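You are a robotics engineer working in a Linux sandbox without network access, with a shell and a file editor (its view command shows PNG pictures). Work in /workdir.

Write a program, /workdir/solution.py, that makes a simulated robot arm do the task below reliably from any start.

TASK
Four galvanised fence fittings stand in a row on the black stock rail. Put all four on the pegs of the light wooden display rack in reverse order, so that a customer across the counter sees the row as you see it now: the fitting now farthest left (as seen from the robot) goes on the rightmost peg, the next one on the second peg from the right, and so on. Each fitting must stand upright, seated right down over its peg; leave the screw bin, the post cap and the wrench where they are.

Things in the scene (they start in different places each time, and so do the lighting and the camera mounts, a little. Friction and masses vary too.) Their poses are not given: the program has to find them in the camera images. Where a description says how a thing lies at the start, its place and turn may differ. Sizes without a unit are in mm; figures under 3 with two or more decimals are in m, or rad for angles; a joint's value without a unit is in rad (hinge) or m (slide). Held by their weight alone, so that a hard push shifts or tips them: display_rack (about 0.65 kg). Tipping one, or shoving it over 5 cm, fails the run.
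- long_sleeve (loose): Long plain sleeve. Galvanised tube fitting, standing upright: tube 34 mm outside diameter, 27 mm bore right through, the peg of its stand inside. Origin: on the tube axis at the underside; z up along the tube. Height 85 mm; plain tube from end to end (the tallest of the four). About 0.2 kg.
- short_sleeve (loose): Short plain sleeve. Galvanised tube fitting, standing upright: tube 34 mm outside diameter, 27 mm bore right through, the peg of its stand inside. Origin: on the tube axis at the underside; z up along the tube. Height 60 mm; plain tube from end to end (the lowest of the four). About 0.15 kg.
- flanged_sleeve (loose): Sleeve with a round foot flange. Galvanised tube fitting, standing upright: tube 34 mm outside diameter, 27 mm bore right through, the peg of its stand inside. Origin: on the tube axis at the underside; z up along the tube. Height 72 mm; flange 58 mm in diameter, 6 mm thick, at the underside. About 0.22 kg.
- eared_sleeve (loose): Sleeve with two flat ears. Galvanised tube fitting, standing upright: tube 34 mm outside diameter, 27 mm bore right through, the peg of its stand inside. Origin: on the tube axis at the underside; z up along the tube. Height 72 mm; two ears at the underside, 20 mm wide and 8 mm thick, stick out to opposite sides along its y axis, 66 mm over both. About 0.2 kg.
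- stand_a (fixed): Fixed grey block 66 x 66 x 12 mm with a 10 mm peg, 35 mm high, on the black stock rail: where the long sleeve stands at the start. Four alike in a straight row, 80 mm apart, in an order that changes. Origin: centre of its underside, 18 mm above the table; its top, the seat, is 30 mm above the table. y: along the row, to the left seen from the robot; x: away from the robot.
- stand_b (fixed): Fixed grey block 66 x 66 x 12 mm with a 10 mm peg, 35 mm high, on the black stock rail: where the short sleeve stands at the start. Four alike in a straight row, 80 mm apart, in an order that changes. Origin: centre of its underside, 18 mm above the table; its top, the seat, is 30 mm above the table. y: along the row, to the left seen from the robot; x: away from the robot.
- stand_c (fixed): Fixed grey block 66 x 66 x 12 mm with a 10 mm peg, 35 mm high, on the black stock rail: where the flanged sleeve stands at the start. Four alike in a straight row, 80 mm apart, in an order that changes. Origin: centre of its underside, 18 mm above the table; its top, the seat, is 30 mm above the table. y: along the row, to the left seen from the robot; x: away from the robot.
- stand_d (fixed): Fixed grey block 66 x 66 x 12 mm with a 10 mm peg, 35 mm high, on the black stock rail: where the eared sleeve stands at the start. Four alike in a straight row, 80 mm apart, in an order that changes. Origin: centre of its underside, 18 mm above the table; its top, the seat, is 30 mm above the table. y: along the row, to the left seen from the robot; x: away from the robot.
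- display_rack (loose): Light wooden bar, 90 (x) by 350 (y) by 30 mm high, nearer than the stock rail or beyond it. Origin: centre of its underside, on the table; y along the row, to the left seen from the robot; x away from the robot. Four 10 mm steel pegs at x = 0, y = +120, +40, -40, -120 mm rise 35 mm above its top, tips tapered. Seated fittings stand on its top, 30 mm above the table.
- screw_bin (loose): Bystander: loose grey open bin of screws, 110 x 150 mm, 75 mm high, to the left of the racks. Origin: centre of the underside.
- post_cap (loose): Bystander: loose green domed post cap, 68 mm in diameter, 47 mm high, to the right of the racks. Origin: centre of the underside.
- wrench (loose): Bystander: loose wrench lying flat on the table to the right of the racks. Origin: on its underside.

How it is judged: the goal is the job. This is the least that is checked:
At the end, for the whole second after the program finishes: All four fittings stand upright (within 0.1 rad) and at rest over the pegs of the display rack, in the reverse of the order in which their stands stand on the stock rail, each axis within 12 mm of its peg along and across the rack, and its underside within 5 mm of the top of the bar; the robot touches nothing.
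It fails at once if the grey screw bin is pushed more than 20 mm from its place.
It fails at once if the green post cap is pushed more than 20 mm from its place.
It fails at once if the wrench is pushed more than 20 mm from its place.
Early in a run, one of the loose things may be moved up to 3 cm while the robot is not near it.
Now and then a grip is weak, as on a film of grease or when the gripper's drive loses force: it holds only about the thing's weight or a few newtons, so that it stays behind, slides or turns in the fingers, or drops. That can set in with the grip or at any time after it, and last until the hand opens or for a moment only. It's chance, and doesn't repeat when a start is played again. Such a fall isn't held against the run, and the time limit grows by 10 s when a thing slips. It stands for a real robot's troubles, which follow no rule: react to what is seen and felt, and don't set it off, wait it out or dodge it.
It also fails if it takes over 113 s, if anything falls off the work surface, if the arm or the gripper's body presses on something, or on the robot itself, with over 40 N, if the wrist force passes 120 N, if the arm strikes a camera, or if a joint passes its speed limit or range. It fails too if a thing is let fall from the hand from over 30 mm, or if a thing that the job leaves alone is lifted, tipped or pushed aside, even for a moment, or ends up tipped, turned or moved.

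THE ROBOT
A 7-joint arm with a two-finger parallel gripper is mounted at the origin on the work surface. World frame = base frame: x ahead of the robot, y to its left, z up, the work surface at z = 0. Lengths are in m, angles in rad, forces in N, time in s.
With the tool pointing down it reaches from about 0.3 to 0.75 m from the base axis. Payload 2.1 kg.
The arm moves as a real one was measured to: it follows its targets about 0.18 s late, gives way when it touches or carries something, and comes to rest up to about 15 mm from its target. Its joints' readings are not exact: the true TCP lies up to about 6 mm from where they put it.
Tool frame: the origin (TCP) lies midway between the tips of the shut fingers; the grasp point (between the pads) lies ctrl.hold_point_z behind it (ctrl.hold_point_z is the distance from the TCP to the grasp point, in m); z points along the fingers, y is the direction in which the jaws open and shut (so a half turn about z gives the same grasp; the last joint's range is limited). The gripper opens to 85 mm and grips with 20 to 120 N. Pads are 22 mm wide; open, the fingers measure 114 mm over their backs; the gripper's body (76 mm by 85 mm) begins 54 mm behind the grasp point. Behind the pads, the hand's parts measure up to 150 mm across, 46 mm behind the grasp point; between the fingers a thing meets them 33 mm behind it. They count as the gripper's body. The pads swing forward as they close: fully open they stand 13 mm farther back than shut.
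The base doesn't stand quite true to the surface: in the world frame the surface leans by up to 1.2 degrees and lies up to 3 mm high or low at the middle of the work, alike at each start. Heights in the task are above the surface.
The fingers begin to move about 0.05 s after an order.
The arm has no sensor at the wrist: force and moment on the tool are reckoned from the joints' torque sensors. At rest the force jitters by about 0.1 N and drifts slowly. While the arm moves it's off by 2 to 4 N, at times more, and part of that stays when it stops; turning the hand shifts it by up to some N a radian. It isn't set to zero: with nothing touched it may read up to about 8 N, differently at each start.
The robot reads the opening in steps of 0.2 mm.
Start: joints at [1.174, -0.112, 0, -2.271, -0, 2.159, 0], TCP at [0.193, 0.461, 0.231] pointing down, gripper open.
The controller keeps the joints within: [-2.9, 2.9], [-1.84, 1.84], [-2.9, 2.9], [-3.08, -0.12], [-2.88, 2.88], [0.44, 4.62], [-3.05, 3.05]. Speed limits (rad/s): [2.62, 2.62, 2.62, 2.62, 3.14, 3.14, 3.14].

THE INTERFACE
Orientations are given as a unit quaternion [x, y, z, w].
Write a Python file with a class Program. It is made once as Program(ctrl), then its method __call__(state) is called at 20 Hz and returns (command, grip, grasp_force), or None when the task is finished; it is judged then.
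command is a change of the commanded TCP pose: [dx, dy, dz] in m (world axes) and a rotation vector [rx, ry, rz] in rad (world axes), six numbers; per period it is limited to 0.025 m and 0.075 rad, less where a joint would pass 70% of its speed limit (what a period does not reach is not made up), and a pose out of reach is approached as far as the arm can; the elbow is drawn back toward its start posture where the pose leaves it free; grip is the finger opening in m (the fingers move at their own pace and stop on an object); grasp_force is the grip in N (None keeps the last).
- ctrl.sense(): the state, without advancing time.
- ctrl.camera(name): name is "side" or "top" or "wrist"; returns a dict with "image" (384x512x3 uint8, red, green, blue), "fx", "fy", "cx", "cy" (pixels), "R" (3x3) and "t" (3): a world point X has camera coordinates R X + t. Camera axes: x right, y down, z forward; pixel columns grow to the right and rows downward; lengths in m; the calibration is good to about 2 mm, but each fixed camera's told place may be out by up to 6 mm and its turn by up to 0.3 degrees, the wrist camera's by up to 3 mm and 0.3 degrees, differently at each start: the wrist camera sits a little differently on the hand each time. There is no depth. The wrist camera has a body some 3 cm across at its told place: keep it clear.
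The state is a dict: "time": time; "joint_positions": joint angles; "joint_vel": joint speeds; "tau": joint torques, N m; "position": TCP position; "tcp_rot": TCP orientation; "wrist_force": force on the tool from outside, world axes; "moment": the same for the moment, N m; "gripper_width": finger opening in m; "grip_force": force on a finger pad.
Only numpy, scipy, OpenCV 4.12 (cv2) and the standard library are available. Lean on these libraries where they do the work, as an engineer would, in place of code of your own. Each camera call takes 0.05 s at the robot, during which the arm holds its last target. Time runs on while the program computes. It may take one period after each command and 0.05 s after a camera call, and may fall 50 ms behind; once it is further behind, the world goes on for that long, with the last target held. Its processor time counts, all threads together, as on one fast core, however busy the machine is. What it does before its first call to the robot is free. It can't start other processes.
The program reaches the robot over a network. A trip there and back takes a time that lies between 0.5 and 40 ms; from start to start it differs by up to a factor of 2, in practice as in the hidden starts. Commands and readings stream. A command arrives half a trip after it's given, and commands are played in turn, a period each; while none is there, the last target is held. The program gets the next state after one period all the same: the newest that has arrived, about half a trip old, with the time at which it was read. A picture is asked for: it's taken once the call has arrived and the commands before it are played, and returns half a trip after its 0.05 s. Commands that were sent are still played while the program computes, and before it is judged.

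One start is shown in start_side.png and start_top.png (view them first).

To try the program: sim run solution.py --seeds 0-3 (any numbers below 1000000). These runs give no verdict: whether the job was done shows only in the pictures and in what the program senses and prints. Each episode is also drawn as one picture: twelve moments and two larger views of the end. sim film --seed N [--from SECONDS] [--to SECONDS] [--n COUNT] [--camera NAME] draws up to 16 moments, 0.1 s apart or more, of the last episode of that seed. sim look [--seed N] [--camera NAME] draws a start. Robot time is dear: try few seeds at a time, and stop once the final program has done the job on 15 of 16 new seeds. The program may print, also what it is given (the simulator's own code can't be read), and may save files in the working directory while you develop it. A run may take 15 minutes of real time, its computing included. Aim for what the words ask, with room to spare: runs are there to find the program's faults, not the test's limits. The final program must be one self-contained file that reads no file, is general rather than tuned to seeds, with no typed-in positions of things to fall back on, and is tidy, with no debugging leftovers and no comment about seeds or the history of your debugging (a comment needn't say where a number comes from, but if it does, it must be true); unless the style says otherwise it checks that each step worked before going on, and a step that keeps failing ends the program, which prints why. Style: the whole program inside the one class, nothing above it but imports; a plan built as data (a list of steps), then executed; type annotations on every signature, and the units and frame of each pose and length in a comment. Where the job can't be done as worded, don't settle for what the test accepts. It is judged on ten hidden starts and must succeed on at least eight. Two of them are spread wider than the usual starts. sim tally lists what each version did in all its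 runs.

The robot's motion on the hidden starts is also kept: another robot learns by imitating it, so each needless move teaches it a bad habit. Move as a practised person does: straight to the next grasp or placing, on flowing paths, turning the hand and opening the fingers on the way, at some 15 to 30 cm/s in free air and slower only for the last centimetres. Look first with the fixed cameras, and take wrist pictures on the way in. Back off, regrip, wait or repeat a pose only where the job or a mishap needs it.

View /workdir/start_side.png

View /workdir/start_top.png

```bash
cd /workdir; ls -la; sim --help; sim run --help; sim look --help; sim film --help; nproc; python3 -c "import cv2,scipy,numpy,sys;print(cv2.__version__,scipy.__version__,numpy.__version__,sys.version)"; pip list 2>/dev/null
```

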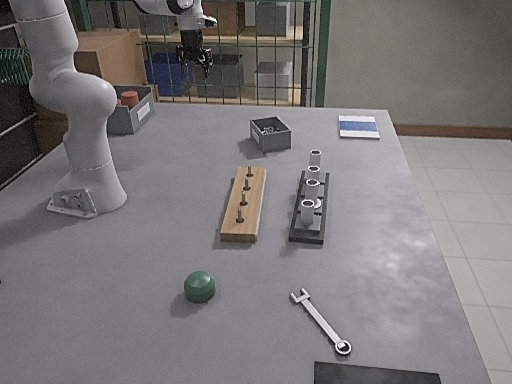

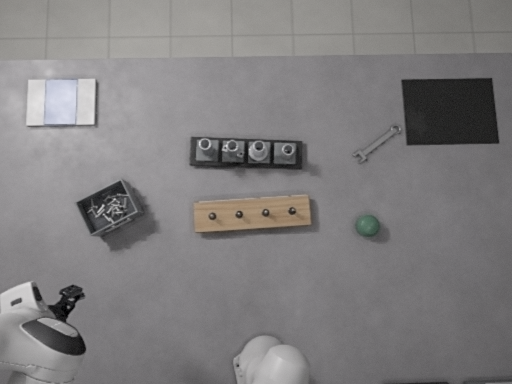

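```text
total 512
drwxr-xr-x  3 agent agent   4096 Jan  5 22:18 .
drwxr-xr-x 23 root  root    4096 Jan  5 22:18 ..
drwxr-xr-x  2 agent agent   4096 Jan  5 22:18 pics
-rw-r--r--  1 agent agent 289565 Jan  1  1970 start_side.png
-rw-r--r--  1 agent agent 217961 Jan  1  1970 start_top.png
usage: sim [-h] {run,look,film,tally} ...

positional arguments:
  {run,look,film,tally}

options:
  -h, --help            show this help message and exit
usage: sim run [-h] [--seeds SEEDS] [--film] program

positional arguments:
  program

options:
  -h, --help     show this help message and exit
  --seeds SEEDS
  --film
usage: sim look [-h] [--seed SEED] [--camera CAMERA]

options:
  -h, --help       show this help message and exit
  --seed SEED
  --camera CAMERA
usage: sim film [-h] [--seed SEED] [--from START] [--to STOP] [--n N]
                [--camera CAMERA]

options:
  -h, --help       show this help message and exit
  --seed SEED
  --from START
  --to STOP
  --n N
  --camera CAMERA
4
4.12.0 1.16.1 2.3.5 3.13.15 (main, Aug  5 2026, 12:25:43) [GCC 15.3.0]
```

```bash
cd /workdir; ls -la pics; for s in 1 2 3 4 5 6; do sim look --seed $s --camera top; done; sim look --seed 1 --camera wrist; sim tally; ls pics
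```

```text
total 8
drwxr-xr-x 2 agent agent 4096 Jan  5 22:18 .
drwxr-xr-x 3 agent agent 4096 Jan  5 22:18 ..
picture: /workdir/pics/look_1.png
picture: /workdir/pics/look_2.png
picture: /workdir/pics/look_3.png
picture: /workdir/pics/look_4.png
picture: /workdir/pics/look_5.png
picture: /workdir/pics/look_6.png
picture: /workdir/pics/look_7.png
no runs yet
look_1.png
look_2.png
look_3.png
look_4.png
look_5.png
look_6.png
look_7.png
```

```bash
cd /workdir; python3 -c "
import cv2,numpy as np
im=[cv2.imread(f'pics/look_{i}.png') for i in range(1,8)]
print([i.shape for i in im])
im.append(im[0]*0);im.append(im[0]*0)
cv2.imwrite('m.png',np.vstack([np.hstack(im[i:i+3]) for i in (0,3,6)]))"
```

View /workdir/m.png

```text
[(384, 512, 3), (384, 512, 3), (384, 512, 3), (384, 512, 3), (384, 512, 3), (384, 512, 3), (384, 512, 3)]
```

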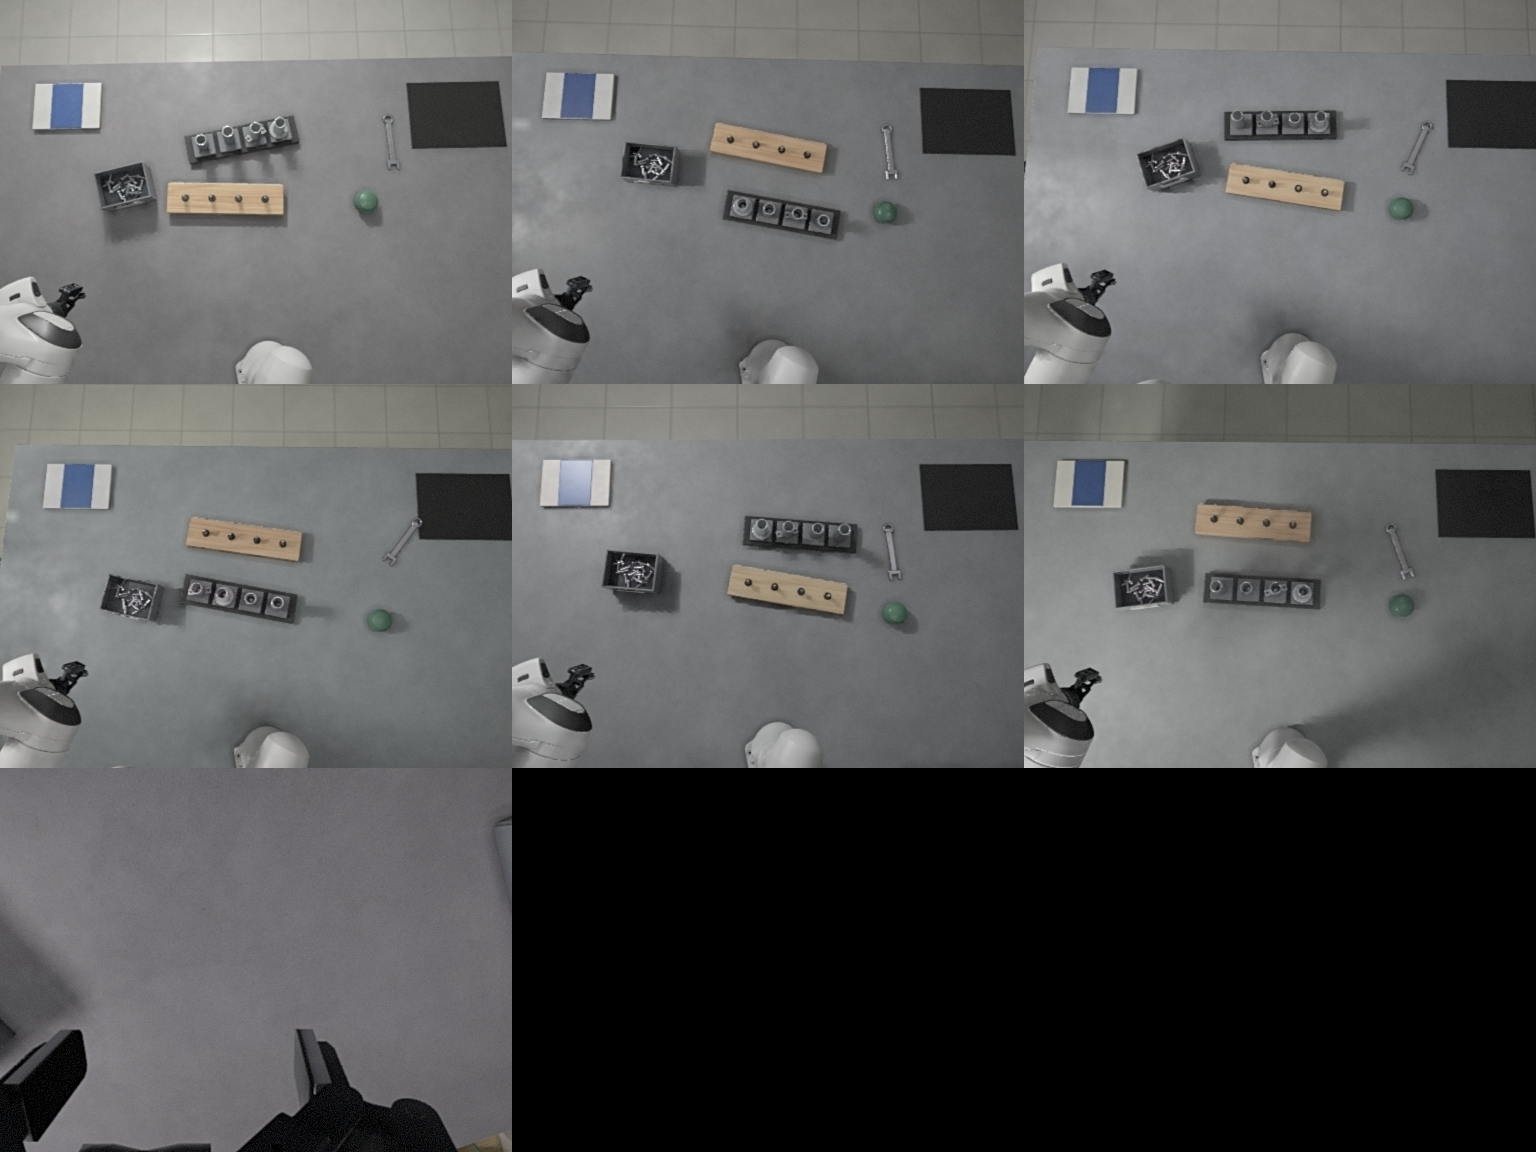

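```bash
cd /workdir; mkdir -p data; cat > probe0.py <<'E'
import numpy as np, pickle, os, time
class Program:
    def __init__(s, ctrl):
        s.c=ctrl
    def __call__(s, st):
        np.set_printoptions(precision=4,suppress=True)
        d={n:s.c.camera(n) for n in ('top','side','wrist')}
        d['st']=st
        print(st, s.c.hold_point_z, [a for a in dir(s.c) if a[0]!='_'])
        for n in ('top','side','wrist'):
            c=d[n]; print(n,{k:v for k,v in c.items() if k!='image'}, -np.array(c['R']).T@c['t'])
        pickle.dump(d,open('/workdir/data/start_%d.pkl'%int(d['top']['image'].sum()%100000),'wb'))
        return None
E
time sim run probe0.py --seeds 0-1; ls data
```

```text
seed 0: ran (1.5 s)
  peaks (forces smoothed over 0.04 s; joint_speed as a share of its limit): {'wrist_N': 0.06, 'joint_speed': 0.0}
  printed:
    {'time': 0.0, 'joint_positions': array([ 1.174 , -0.1124,  0.    , -2.2699, -0.    ,  2.159 ,  0.    ]), 'joint_vel': array([-0.001 , -0.0001, -0.0007,  0.0001,  0.0006,  0.0012,  0.0005]), 'tau': array([  0.6452, -28.258 ,   0.5247,  23.0855,   0.8785,   1.9355,
            -0.0101]), 'position': array([0.1934, 0.4615, 0.2321]), 'tcp_rot': array([ 0.8326,  0.5539,  0.0007, -0.0004]), 'wrist_force': array([ 1.7993,  2.0964, -3.4245]), 'moment': array([ 0.2495, -0.4448, -0.1431]), 'grip_force': 0.0, 'gripper_width': 0.085424} 0.0187 ['PlanningError', 'camera', 'hold_point_z', 'sense']
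    top {'fx': 393.13256895368716, 'fy': 393.13256895368716, 'cx': 254.83388162756674, 'cy': 192.3790189598733, 'R': array([[-0.0073, -1.    , -0.0059],
           [-0.9878,  0.0081, -0.1555],
           [ 0.1556,  0.0047, -0.9878]]), 't': array([0.0254, 0.5018, 1.1126])} [0.3228 0.0161 1.1772]
    side {'fx': 400.63292510146437, 'fy': 400.63292510146437, 'cx': 264.4483876294846, 'cy': 187.26399768868532, 'R': array([[ 0.9925,  0.1216,  0.0159],
           [ 0.0765, -0.5125, -0.8552],
           [-0.0958,  0.85  , -0.518 ]]), 't': array([-0.5018,  0.0166,  1.1921])} [ 0.6109 -0.9437  0.6397]
    wrist {'fx': 357.8614737054146, 'fy': 357.8614737054146, 'cx': 251.75367356399522, 'cy': 192.61047082378585, 'R': array([[-0.9222,  0.3867, -0.0002],
           [ 0.3685,  0.8789,  0.3029],
           [ 0.1173,  0.2792, -0.953 ]]), 't': array([-0.0241, -0.5178,  0.2292])} [0.1417 0.4004 0.3753]
seed 1: ran (1.53 s)
  peaks (forces smoothed over 0.04 s; joint_speed as a share of its limit): {'wrist_N': 0.06, 'joint_speed': 0.0}
  printed:
    {'time': 0.0, 'joint_positions': array([ 1.174 , -0.1124,  0.    , -2.2699,  0.    ,  2.1591, -0.    ]), 'joint_vel': array([-0.0009,  0.0003,  0.0011,  0.0009,  0.0007,  0.0005,  0.0008]), 'tau': array([  0.7818, -27.1523,   0.6987,  23.8541,   0.6318,   2.8423,
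            -0.0268]), 'position': array([0.1934, 0.4615, 0.2321]), 'tcp_rot': array([ 0.8326,  0.5539,  0.0007, -0.0004]), 'wrist_force': array([-0.0641, -2.9696, -0.9093]), 'moment': array([-0.1319,  0.0389, -0.1509]), 'grip_force': 0.0, 'gripper_width': 0.085424} 0.0187 ['PlanningError', 'camera', 'hold_point_z', 'sense']
    top {'fx': 393.13256895368716, 'fy': 393.13256895368716, 'cx': 254.83388162756674, 'cy': 192.3790189598733, 'R': array([[-0.0199, -0.9997, -0.0118],
           [-0.9862,  0.0216, -0.1641],
           [ 0.1643,  0.0084, -0.9864]]), 't': array([0.0467, 0.4969, 1.1316])} [0.3051 0.0265 1.1983]
    side {'fx': 400.63292510146437, 'fy': 400.63292510146437, 'cx': 264.4483876294846, 'cy': 187.26399768868532, 'R': array([[ 0.9945,  0.1031, -0.0166],
           [ 0.0407, -0.5285, -0.848 ],
           [-0.0962,  0.8427, -0.5298]]), 't': array([-0.5004,  0.0387,  1.1886])} [ 0.6104 -0.9295  0.6542]
    wrist {'fx': 357.8614737054146, 'fy': 357.8614737054146, 'cx': 251.75367356399522, 'cy': 192.61047082378585, 'R': array([[-0.9222,  0.3867, -0.0002],
           [ 0.3685,  0.8789,  0.3029],
           [ 0.1173,  0.2792, -0.953 ]]), 't': array([-0.0241, -0.5178,  0.2292])} [0.1417 0.4004 0.3753]
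2 run
start_78695.pkl
start_94683.pkl

real	0m2.942s
user	0m0.019s
sys	0m0.004s
```

```bash
cd /workdir; cat > rect.py <<'E'
import cv2,numpy as np,pickle,glob
def rect(c,z,res=0.001):
    K=np.array([[c['fx'],0,c['cx']],[0,c['fy'],c['cy']],[0,0,1]])
    R,t=c['R'],c['t']
    A=np.array([[0,-res,0.8],[-res,0,0.35],[0,0,z]])
    H=K@(R@A+np.outer(t,[0,0,1]))
    return cv2.warpPerspective(c['image'],H,(700,500),flags=cv2.INTER_CUBIC|cv2.WARP_INVERSE_MAP)
if __name__=='__main__':
  rows=[]
  for f in sorted(glob.glob('data/start_*')):
    d=pickle.load(open(f,'rb'))
    rows.append(np.hstack([rect(d['top'],.03),cv2.resize(d['side']['image'][130:255,190:365],None,fx=4,fy=4,interpolation=cv2.INTER_CUBIC)]))
  cv2.imwrite('m.png',np.vstack(rows)[...,::-1])
E
python3 rect.py
```

View /workdir/m.png

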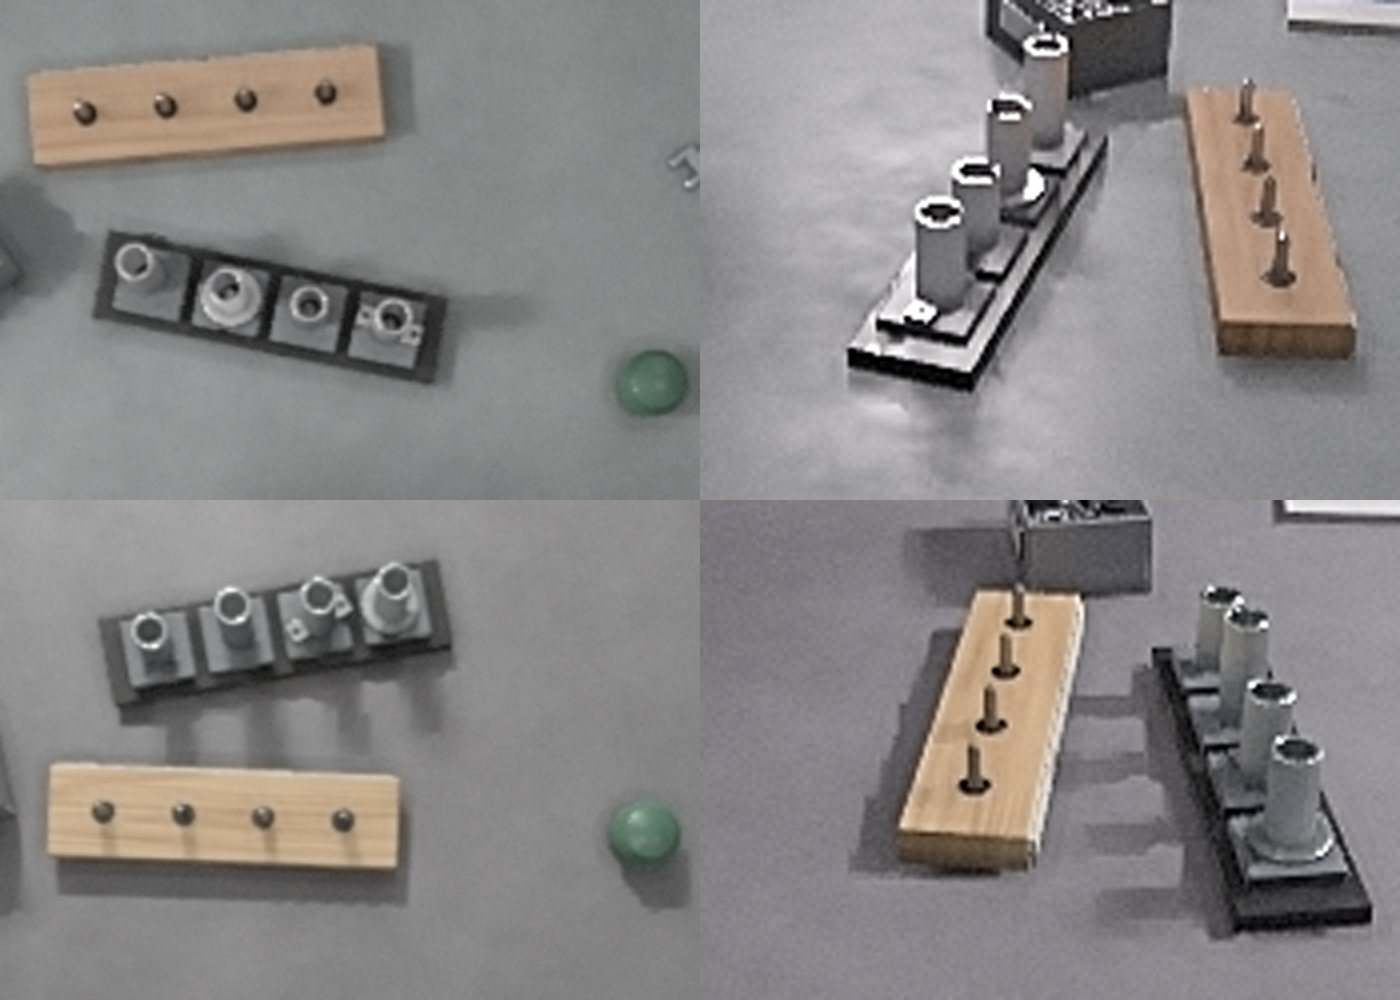

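```bash
cd /workdir; mkdir -p looks; for s in $(seq 100 147); do f=$(sim look --seed $s --camera top | cut -d' ' -f2); mv $f looks/top_$s.png; done
cat > topdet.py <<'E'
import cv2,numpy as np,pickle,glob,time
RES=0.003
def plan(c,z):
    K=np.array([[c['fx'],0,c['cx']],[0,c['fy'],c['cy']],[0,0,1]])
    A=np.array([[RES,0,0.2],[0,RES,-0.42],[0,0,z]])
    H=K@(c['R']@A+np.outer(c['t'],[0,0,1]))
    return cv2.warpPerspective(c['image'],H,(220,280),flags=cv2.INTER_LINEAR|cv2.WARP_INVERSE_MAP).astype(np.float32)
def match(img,fn):
    gx,gy=np.meshgrid(np.arange(-48,49)*RES,np.arange(-70,71)*RES)
    img=cv2.copyMakeBorder(img,20,20,30,30,cv2.BORDER_REPLICATE)
    def at(a):
        u=np.cos(a)*gx+np.sin(a)*gy; v=-np.sin(a)*gx+np.cos(a)*gy
        r=cv2.matchTemplate(img,fn(np.abs(u),np.abs(v)).astype(np.float32),cv2.TM_CCORR)
        _,m,_,l=cv2.minMaxLoc(r)
        return m,0.2+(l[0]+48-30)*RES,-0.42+(l[1]+70-20)*RES,a
    b=max(at(a) for a in np.arange(-.6,.61,.08))
    return max(at(a) for a in b[3]+np.arange(-.045,.046,.015))
def n(m): return m/m.sum()
def rail_t(u,v):
    bar=(u<.045)&(v<.172); st=(u<.033)&(np.abs(np.abs(v-.08)-.04)<.033); out=(u<.057)&(v<.184)&~bar
    return .5*n(out)+.5*n(st)-n(bar&~st)
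def rack_t(u,v):
    bar=(u<.045)&(v<.175); out=(u<.057)&(v<.187)&~bar
    return n(bar)-n(out)
def detect(c):
    p=plan(c,.03); wood=(p[...,0]-p[...,2])/(p.sum(2)/3+10)
    return match(wood,rack_t),match(np.log(plan(c,.022).mean(2)+20),rail_t)
if __name__=='__main__':
  c=pickle.load(open(sorted(glob.glob('data/start*'))[0],'rb'))['top']; T=[]
  for f in sorted(glob.glob('looks/top*')):
    c['image']=cv2.imread(f)[...,::-1].copy(); t=time.time(); a,b=detect(c); print(f,np.round(a,3),np.round(b,3),round(a[1]-b[1],3),round(time.time()-t,3))
    p=plan(c,.025).astype(np.uint8)
    for q in a,b:
        cv2.polylines(p,[np.int32(np.round(cv2.boxPoints((((q[1]-.2)/RES,(q[2]+.42)/RES),(34,121),np.degrees(q[3])))))],True,(255,0,0))
    T.append(p[:,:190])
  cv2.imwrite('m.png',np.vstack([np.hstack(T[i:i+12]) for i in range(0,48,12)])[...,::-1])
E
python3 topdet.py
```

View /workdir/m.png

```text
looks/top_100.png [0.177 0.665 0.009 0.185] [ 0.336  0.473  0.009 -0.17 ] 0.192 0.055
looks/top_101.png [ 0.21   0.527 -0.093 -0.07 ] [ 0.49   0.704 -0.036  0.01 ] -0.177 0.051
looks/top_102.png [ 0.206  0.677 -0.096  0.04 ] [ 0.417  0.476 -0.087 -0.07 ] 0.201 0.053
looks/top_103.png [ 0.202  0.443 -0.126  0.07 ] [ 0.448  0.659 -0.135  0.15 ] -0.216 0.054
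looks/top_104.png [ 0.189  0.704 -0.027 -0.055] [ 0.675  0.527 -0.03  -0.17 ] 0.177 0.053
looks/top_105.png [ 0.192  0.713 -0.129 -0.01 ] [ 0.486  0.533 -0.045 -0.01 ] 0.18 0.055
looks/top_106.png [ 0.252  0.431 -0.072 -0.105] [ 0.419  0.623 -0.057  0.01 ] -0.192 0.052
looks/top_107.png [ 0.218  0.716 -0.099  0.185] [ 0.496  0.533 -0.06   0.09 ] 0.183 0.052
looks/top_108.png [ 0.209  0.635 -0.117  0.12 ] [ 0.499  0.467 -0.051 -0.09 ] 0.168 0.051
looks/top_109.png [ 0.238  0.476 -0.075 -0.025] [ 0.432  0.668 -0.144 -0.105] -0.192 0.051
looks/top_110.png [0.241 0.482 0.084 0.085] [ 0.504  0.656  0.12  -0.01 ] -0.174 0.05
looks/top_111.png [ 0.221  0.683 -0.099  0.185] [ 0.467  0.476 -0.096  0.07 ] 0.207 0.053
looks/top_112.png [ 0.225  0.713 -0.009 -0.12 ] [ 0.509  0.524  0.03  -0.215] 0.189 0.053
looks/top_113.png [ 0.19   0.65  -0.066 -0.135] [ 0.415  0.452 -0.147  0.04 ] 0.198 0.052
looks/top_114.png [ 0.202  0.497 -0.057 -0.01 ] [ 0.406  0.698 -0.006  0.055] -0.201 0.051
looks/top_115.png [ 0.218  0.488  0.099 -0.025] [0.506 0.665 0.057 0.135] -0.177 0.052
looks/top_116.png [ 0.139  0.734 -0.033  0.07 ] [ 0.344  0.524 -0.006  0.2  ] 0.21 0.055
looks/top_117.png [ 0.218  0.608 -0.072 -0.055] [ 0.519  0.428 -0.087 -0.055] 0.18 0.059
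looks/top_118.png [0.23  0.452 0.09  0.2  ] [ 0.485  0.638  0.006 -0.09 ] -0.186 0.052
looks/top_119.png [ 0.182  0.641 -0.084 -0.2  ] [ 0.507  0.446 -0.009 -0.15 ] 0.195 0.049
looks/top_120.png [ 0.183  0.692  0.045 -0.055] [ 0.53   0.515 -0.006  0.07 ] 0.177 0.051
looks/top_121.png [ 0.187  0.623  0.084 -0.025] [0.441 0.434 0.036 0.04 ] 0.189 0.052
looks/top_122.png [ 0.202  0.683  0.06  -0.165] [ 0.332  0.497  0.027 -0.105] 0.186 0.05
looks/top_123.png [ 0.239  0.44  -0.156 -0.105] [ 0.412  0.62  -0.084 -0.135] -0.18 0.049
looks/top_124.png [0.25  0.455 0.084 0.025] [0.386 0.647 0.102 0.12 ] -0.192 0.05
looks/top_125.png [0.188 0.674 0.054 0.17 ] [ 0.385  0.506  0.024 -0.105] 0.168 0.049
looks/top_126.png [ 0.193  0.701 -0.045  0.185] [0.5   0.506 0.039 0.2  ] 0.195 0.049
looks/top_127.png [0.189 0.605 0.099 0.105] [0.385 0.41  0.069 0.15 ] 0.195 0.049
looks/top_128.png [0.237 0.494 0.024 0.135] [ 0.523  0.671  0.039 -0.04 ] -0.177 0.049
looks/top_129.png [ 0.201  0.413 -0.135 -0.04 ] [ 0.532  0.614 -0.078  0.185] -0.201 0.047
looks/top_130.png [ 0.233  0.422 -0.096 -0.01 ] [ 0.478  0.62  -0.066 -0.055] -0.198 0.047
looks/top_131.png [0.225 0.692 0.054 0.01 ] [ 0.518  0.521  0.024 -0.15 ] 0.171 0.048
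looks/top_132.png [0.211 0.44  0.003 0.2  ] [ 0.42   0.653 -0.009  0.17 ] -0.213 0.047
looks/top_133.png [0.198 0.659 0.012 0.165] [0.391 0.482 0.039 0.04 ] 0.177 0.048
looks/top_134.png [ 0.205  0.509 -0.009  0.07 ] [0.422 0.686 0.024 0.105] -0.177 0.048
looks/top_135.png [ 0.223  0.668 -0.042  0.01 ] [ 0.437  0.491 -0.033  0.2  ] 0.177 0.049
looks/top_136.png [ 0.166  0.689  0.072 -0.135] [ 0.463  0.473  0.03  -0.055] 0.216 0.051
looks/top_137.png [ 0.215  0.692  0.054 -0.055] [0.421 0.521 0.036 0.055] 0.171 0.049
looks/top_138.png [ 0.165  0.701 -0.069 -0.12 ] [ 0.358  0.506 -0.054  0.185] 0.195 0.049
looks/top_139.png [ 0.195  0.641 -0.093 -0.15 ] [ 0.498  0.44  -0.039 -0.2  ] 0.201 0.052
looks/top_140.png [ 0.166  0.707 -0.108 -0.135] [ 0.467  0.521 -0.102 -0.12 ] 0.186 0.05
looks/top_141.png [ 0.211  0.434  0.03  -0.09 ] [ 0.523  0.626 -0.012 -0.135] -0.192 0.049
looks/top_142.png [ 0.202  0.479 -0.072 -0.09 ] [0.338 0.704 0.012 0.185] -0.225 0.046
looks/top_143.png [ 0.165  0.644 -0.099 -0.135] [ 0.401  0.446 -0.087  0.07 ] 0.198 0.047
looks/top_144.png [0.212 0.419 0.024 0.135] [ 0.37   0.599  0.03  -0.15 ] -0.18 0.047
looks/top_145.png [ 0.198  0.665 -0.096  0.12 ] [ 0.465  0.47  -0.135 -0.105] 0.195 0.047
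looks/top_146.png [ 0.207  0.683 -0.06   0.085] [ 0.462  0.494 -0.036 -0.07 ] 0.189 0.048
looks/top_147.png [ 0.24   0.434 -0.027  0.09 ] [ 0.453  0.623 -0.072  0.025] -0.189 0.05
```

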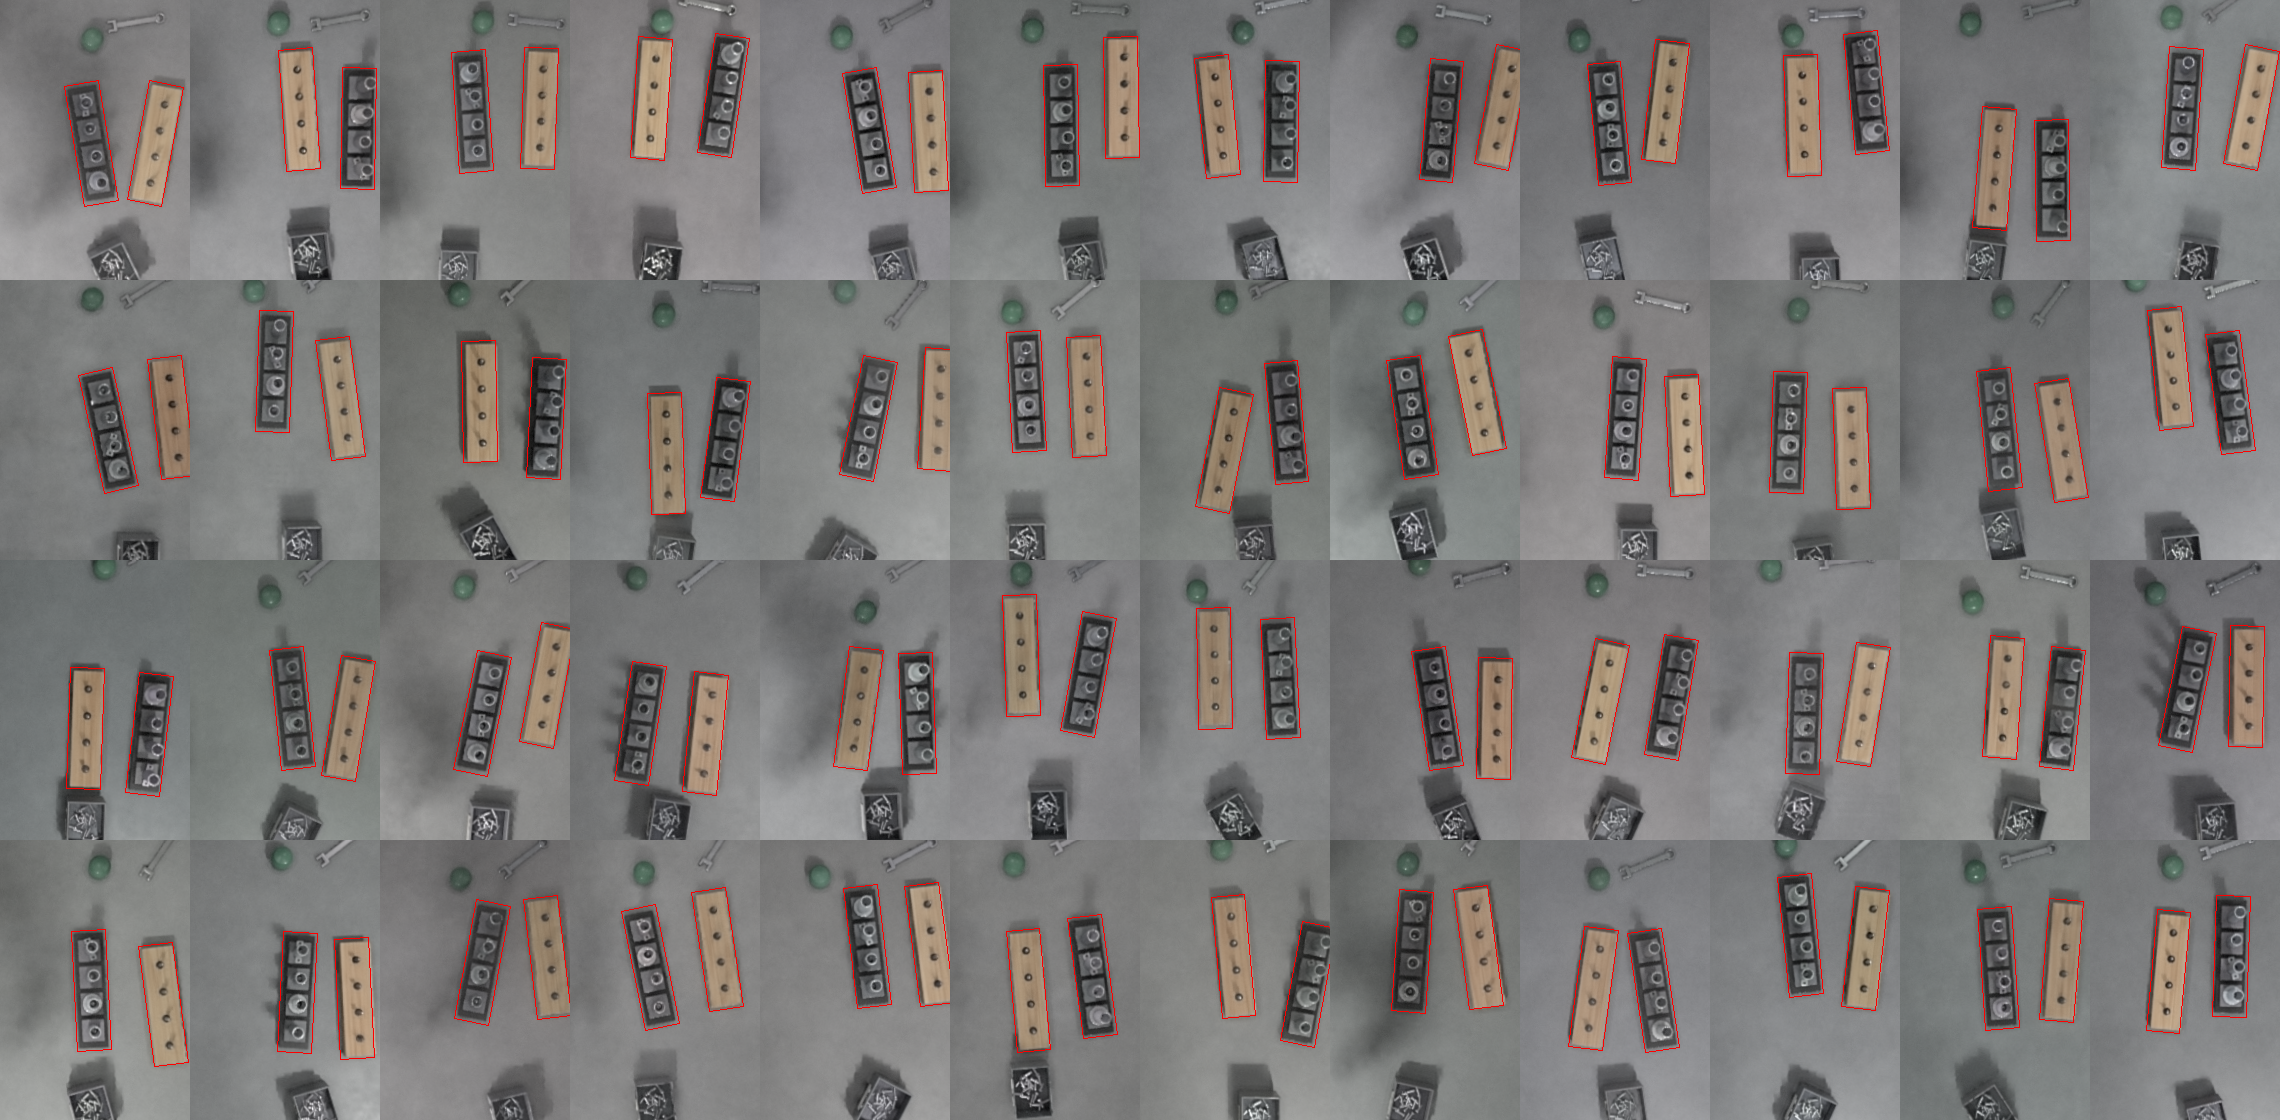

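```bash
cd /workdir; sed '/^if __name__/,$d' topdet.py > probe1.py; cat >> probe1.py <<'E'
from scipy.spatial.transform import Rotation as Rot
def down(yaw): return Rot.from_euler('z',yaw+np.pi/2)*Rot.from_euler('x',np.pi)
def pt(b,v,z): return np.array([b[1]-np.sin(b[3])*v,b[2]+np.cos(b[3])*v,z])
class Program:
    def __init__(s, ctrl):
        s.c=ctrl; s.g=s.run(); s.log=[]; s.pics=[]; s.grip=.085
    def __call__(s, st):
        s.st=st
        r=next(s.g,None)
        if r is None: pickle.dump((s.log,s.pics),open('/workdir/data/p1_%d.pkl'%s.id,'wb'))
        return r
    def snap(s,n='wrist'):
        c=s.c.camera(n); c['name']=n; c['st']=s.st; c['after']=s.c.sense(); s.pics.append(c); return c
    def move(s,p,R,T,hold=0,snap=0):
        p0,R0=s.p.copy(),s.R; n=int(T*20); rv=(R*R0.inv()).as_rotvec()
        for i in range(1,n+1+int(hold*20)):
            u=min(1,i/n); u=u*u*(3-2*u)
            pn=p0+(p-p0)*u; Rn=Rot.from_rotvec(rv*u)*R0
            d=np.r_[pn-s.p,(Rn*s.R.inv()).as_rotvec()]; s.p,s.R=pn,Rn
            s.log.append((s.st,pn,Rn.as_quat()))
            if snap and i%snap==0 and i<=n: s.snap()
            yield d,s.grip,60
        if hold:
            s.snap(); print(round(s.st['time'],2),'err',np.round((s.st['position']-s.p)*1000,1),np.round((Rot.from_quat(s.st['tcp_rot'])*s.R.inv()).as_rotvec(),3),np.round(s.st['wrist_force'],1),s.st['gripper_width'],s.st['grip_force'])
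    def run(s):
        s.p=s.st['position'].copy(); s.R=Rot.from_quat(s.st['tcp_rot'])
        c=s.snap('top'); s.snap('side'); s.id=int(c['image'].sum()%100000)
        rack,rail=detect(c); print(s.id,rack,rail)
        R=down(rail[3])
        yield from s.move(pt(rail,.12,.15),R,2.6,1,8)
        off=s.p-s.st['position']
        yield from s.move(pt(rail,.12,.072)+off,R,.8,.7,6)
        s.grip=0
        yield from s.move(s.p,R,.1,1)
        yield from s.move(pt(rail,.12,.17)+off,R,.8,.7)
        R2=down(rack[3])
        yield from s.move(pt(rack,-.12,.14),R2,1.8,1,8)
        yield from s.move(s.p+[.003,0,0],R2,.1,.6)
        yield from s.move(s.p+[0,.003,0],R2,.1,.6)
        yield from s.move(s.p+[-.006,0,0],R2,.1,.6)
        yield from s.move(s.p+[0,-.006,0],R2,.1,.6)
        yield from s.move(pt(rack,.12,.14),R2,1.4,1,8)
E
sim run probe1.py --seeds 0-1
cat > showp.py <<'E'
import sys,pickle,cv2,numpy as np
log,pics=pickle.load(open(sys.argv[1],'rb'))
T=[p['image'].copy() for p in pics if p['name']=='wrist']
for i,t in enumerate(T): cv2.putText(t,str(i),(5,20),0,.7,(255,0,0),2)
if len(sys.argv)>2: T=[T[int(i)] for i in sys.argv[2].split(',')]
while len(T)%4: T.append(T[0]*0)
cv2.imwrite('m.png',np.vstack([np.hstack(T[i:i+4]) for i in range(0,len(T),4)])[...,::-1])
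E
ls data
```

```text
seed 0: ran (18.87 s, 0.06 s of it while the program computed)
  peaks (forces smoothed over 0.04 s; joint_speed as a share of its limit): {'wrist_N': 6.02, 'joint_speed': 0.19}
  printed:
    78695 (0.21274179220199585, 0.692, 0.14100000000000007, np.float64(0.08999999999999966)) (0.5563651323318481, 0.494, 0.08100000000000002, np.float64(-0.20000000000000018))
    4.19 err [-6.  -2.6  0.7] [-0.009 -0.001 -0.018] [-0.5  2.9 -4.2] 0.084968 0.0
    5.89 err [-3.8 -2.8 -0.2] [-0.016  0.002 -0.017] [ 0.8  2.2 -4. ] 0.084968 0.0
    7.06 err [-3.4 -1.2 -0. ] [-0.006  0.004 -0.019] [-0.1  2.6 -3.9] 0.032376 13.025861262576655
    8.62 err [-1.1  3.1 -3.8] [ 0.013 -0.001 -0.015] [ 0.2  2.3 -5.2] 0.031768000000000005 65.36226611584425
    11.76 err [-5.7  0.8 -3.1] [-0.008 -0.005 -0.023] [-2.   1.9 -6.6] 0.031768000000000005 65.4115698672831
    12.53 err [-5.8  1.7 -3.1] [-0.003 -0.005 -0.023] [-1.5  2.6 -6.1] 0.031768000000000005 65.4120490886271
    13.29 err [-5.8  2.4 -3. ] [ 0.001 -0.005 -0.019] [-0.5  1.4 -5.4] 0.031768000000000005 65.41199751198292
    14.06 err [ 0.2  2.8 -3. ] [ 0.004 -0.004 -0.019] [-1.   1.9 -5.4] 0.031768000000000005 65.41113523766398
    14.82 err [ 0.4  3.2 -3.1] [ 0.005 -0.004 -0.027] [-1.   1.9 -5.9] 0.031768000000000005 65.411466518417
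    17.5 err [-6.   0.2 -3. ] [0.02  0.004 0.011] [-1.5  0.8 -6.4] 0.031768000000000005 65.41075771674514
seed 1: ran (19.23 s, 0.06 s of it while the program computed)
  peaks (forces smoothed over 0.04 s; joint_speed as a share of its limit): {'wrist_N': 5.94, 'joint_speed': 0.29}
  printed:
    94683 (0.1902298629283905, 0.47900000000000004, 0.12600000000000006, np.float64(-0.04000000000000026)) (0.2709547281265259, 0.671, 0.07500000000000001, np.float64(0.16999999999999962))
    4.29 err [-4.7  1.7 -0.1] [ 0.01  -0.007 -0.023] [ 0.8 -0.2 -1.8] 0.084968 0.0
    6.03 err [-5.8  0.8 -0.1] [ 0.005  0.01  -0.014] [ 0.4 -1.1 -0.2] 0.084968 0.0
    7.22 err [-4.6  1.3  0.5] [ 0.007  0.008 -0.005] [ 1.2 -0.7  1.4] 0.030552000000000003 59.42187724278483
    8.79 err [-1.6  2.4 -1.5] [ 0.015 -0.004  0.006] [ 0.7 -0.9 -2. ] 0.030552000000000003 59.2228590168088
    12.0 err [ 4.7  3.9 -4.7] [ 0.007  0.018 -0.029] [ 1.8 -2.7 -2.6] 0.030552000000000003 59.23081973436638
    12.78 err [ 2.2  3.9 -4.5] [ 0.006  0.016 -0.028] [ 1.2 -2.4 -1.6] 0.030552000000000003 59.22987536083383
    13.56 err [ 2.2  3.5 -4.5] [ 0.006  0.016 -0.023] [ 1.4 -1.6 -1.3] 0.030552000000000003 59.23000921065977
    14.34 err [ 4.8  3.5 -4.8] [ 0.006  0.018 -0.022] [ 1.2 -1.  -2. ] 0.030552000000000003 59.22958207804186
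    15.12 err [ 4.9  3.6 -4.8] [ 0.006  0.018 -0.028] [ 0.6 -1.1 -1.8] 0.030552000000000003 59.2298733847565
    17.84 err [-4.4 -1.1 -2. ] [ 0.016 -0.003  0.008] [ 1.1 -0.7 -1.8] 0.030552000000000003 59.233512427745154
seed 0 drawn, picture: /workdir/pics/film_4_0.png
seed 1 drawn, picture: /workdir/pics/film_4_1.png
2 run
p1_78695.pkl
p1_94683.pkl
start_78695.pkl
start_94683.pkl
```

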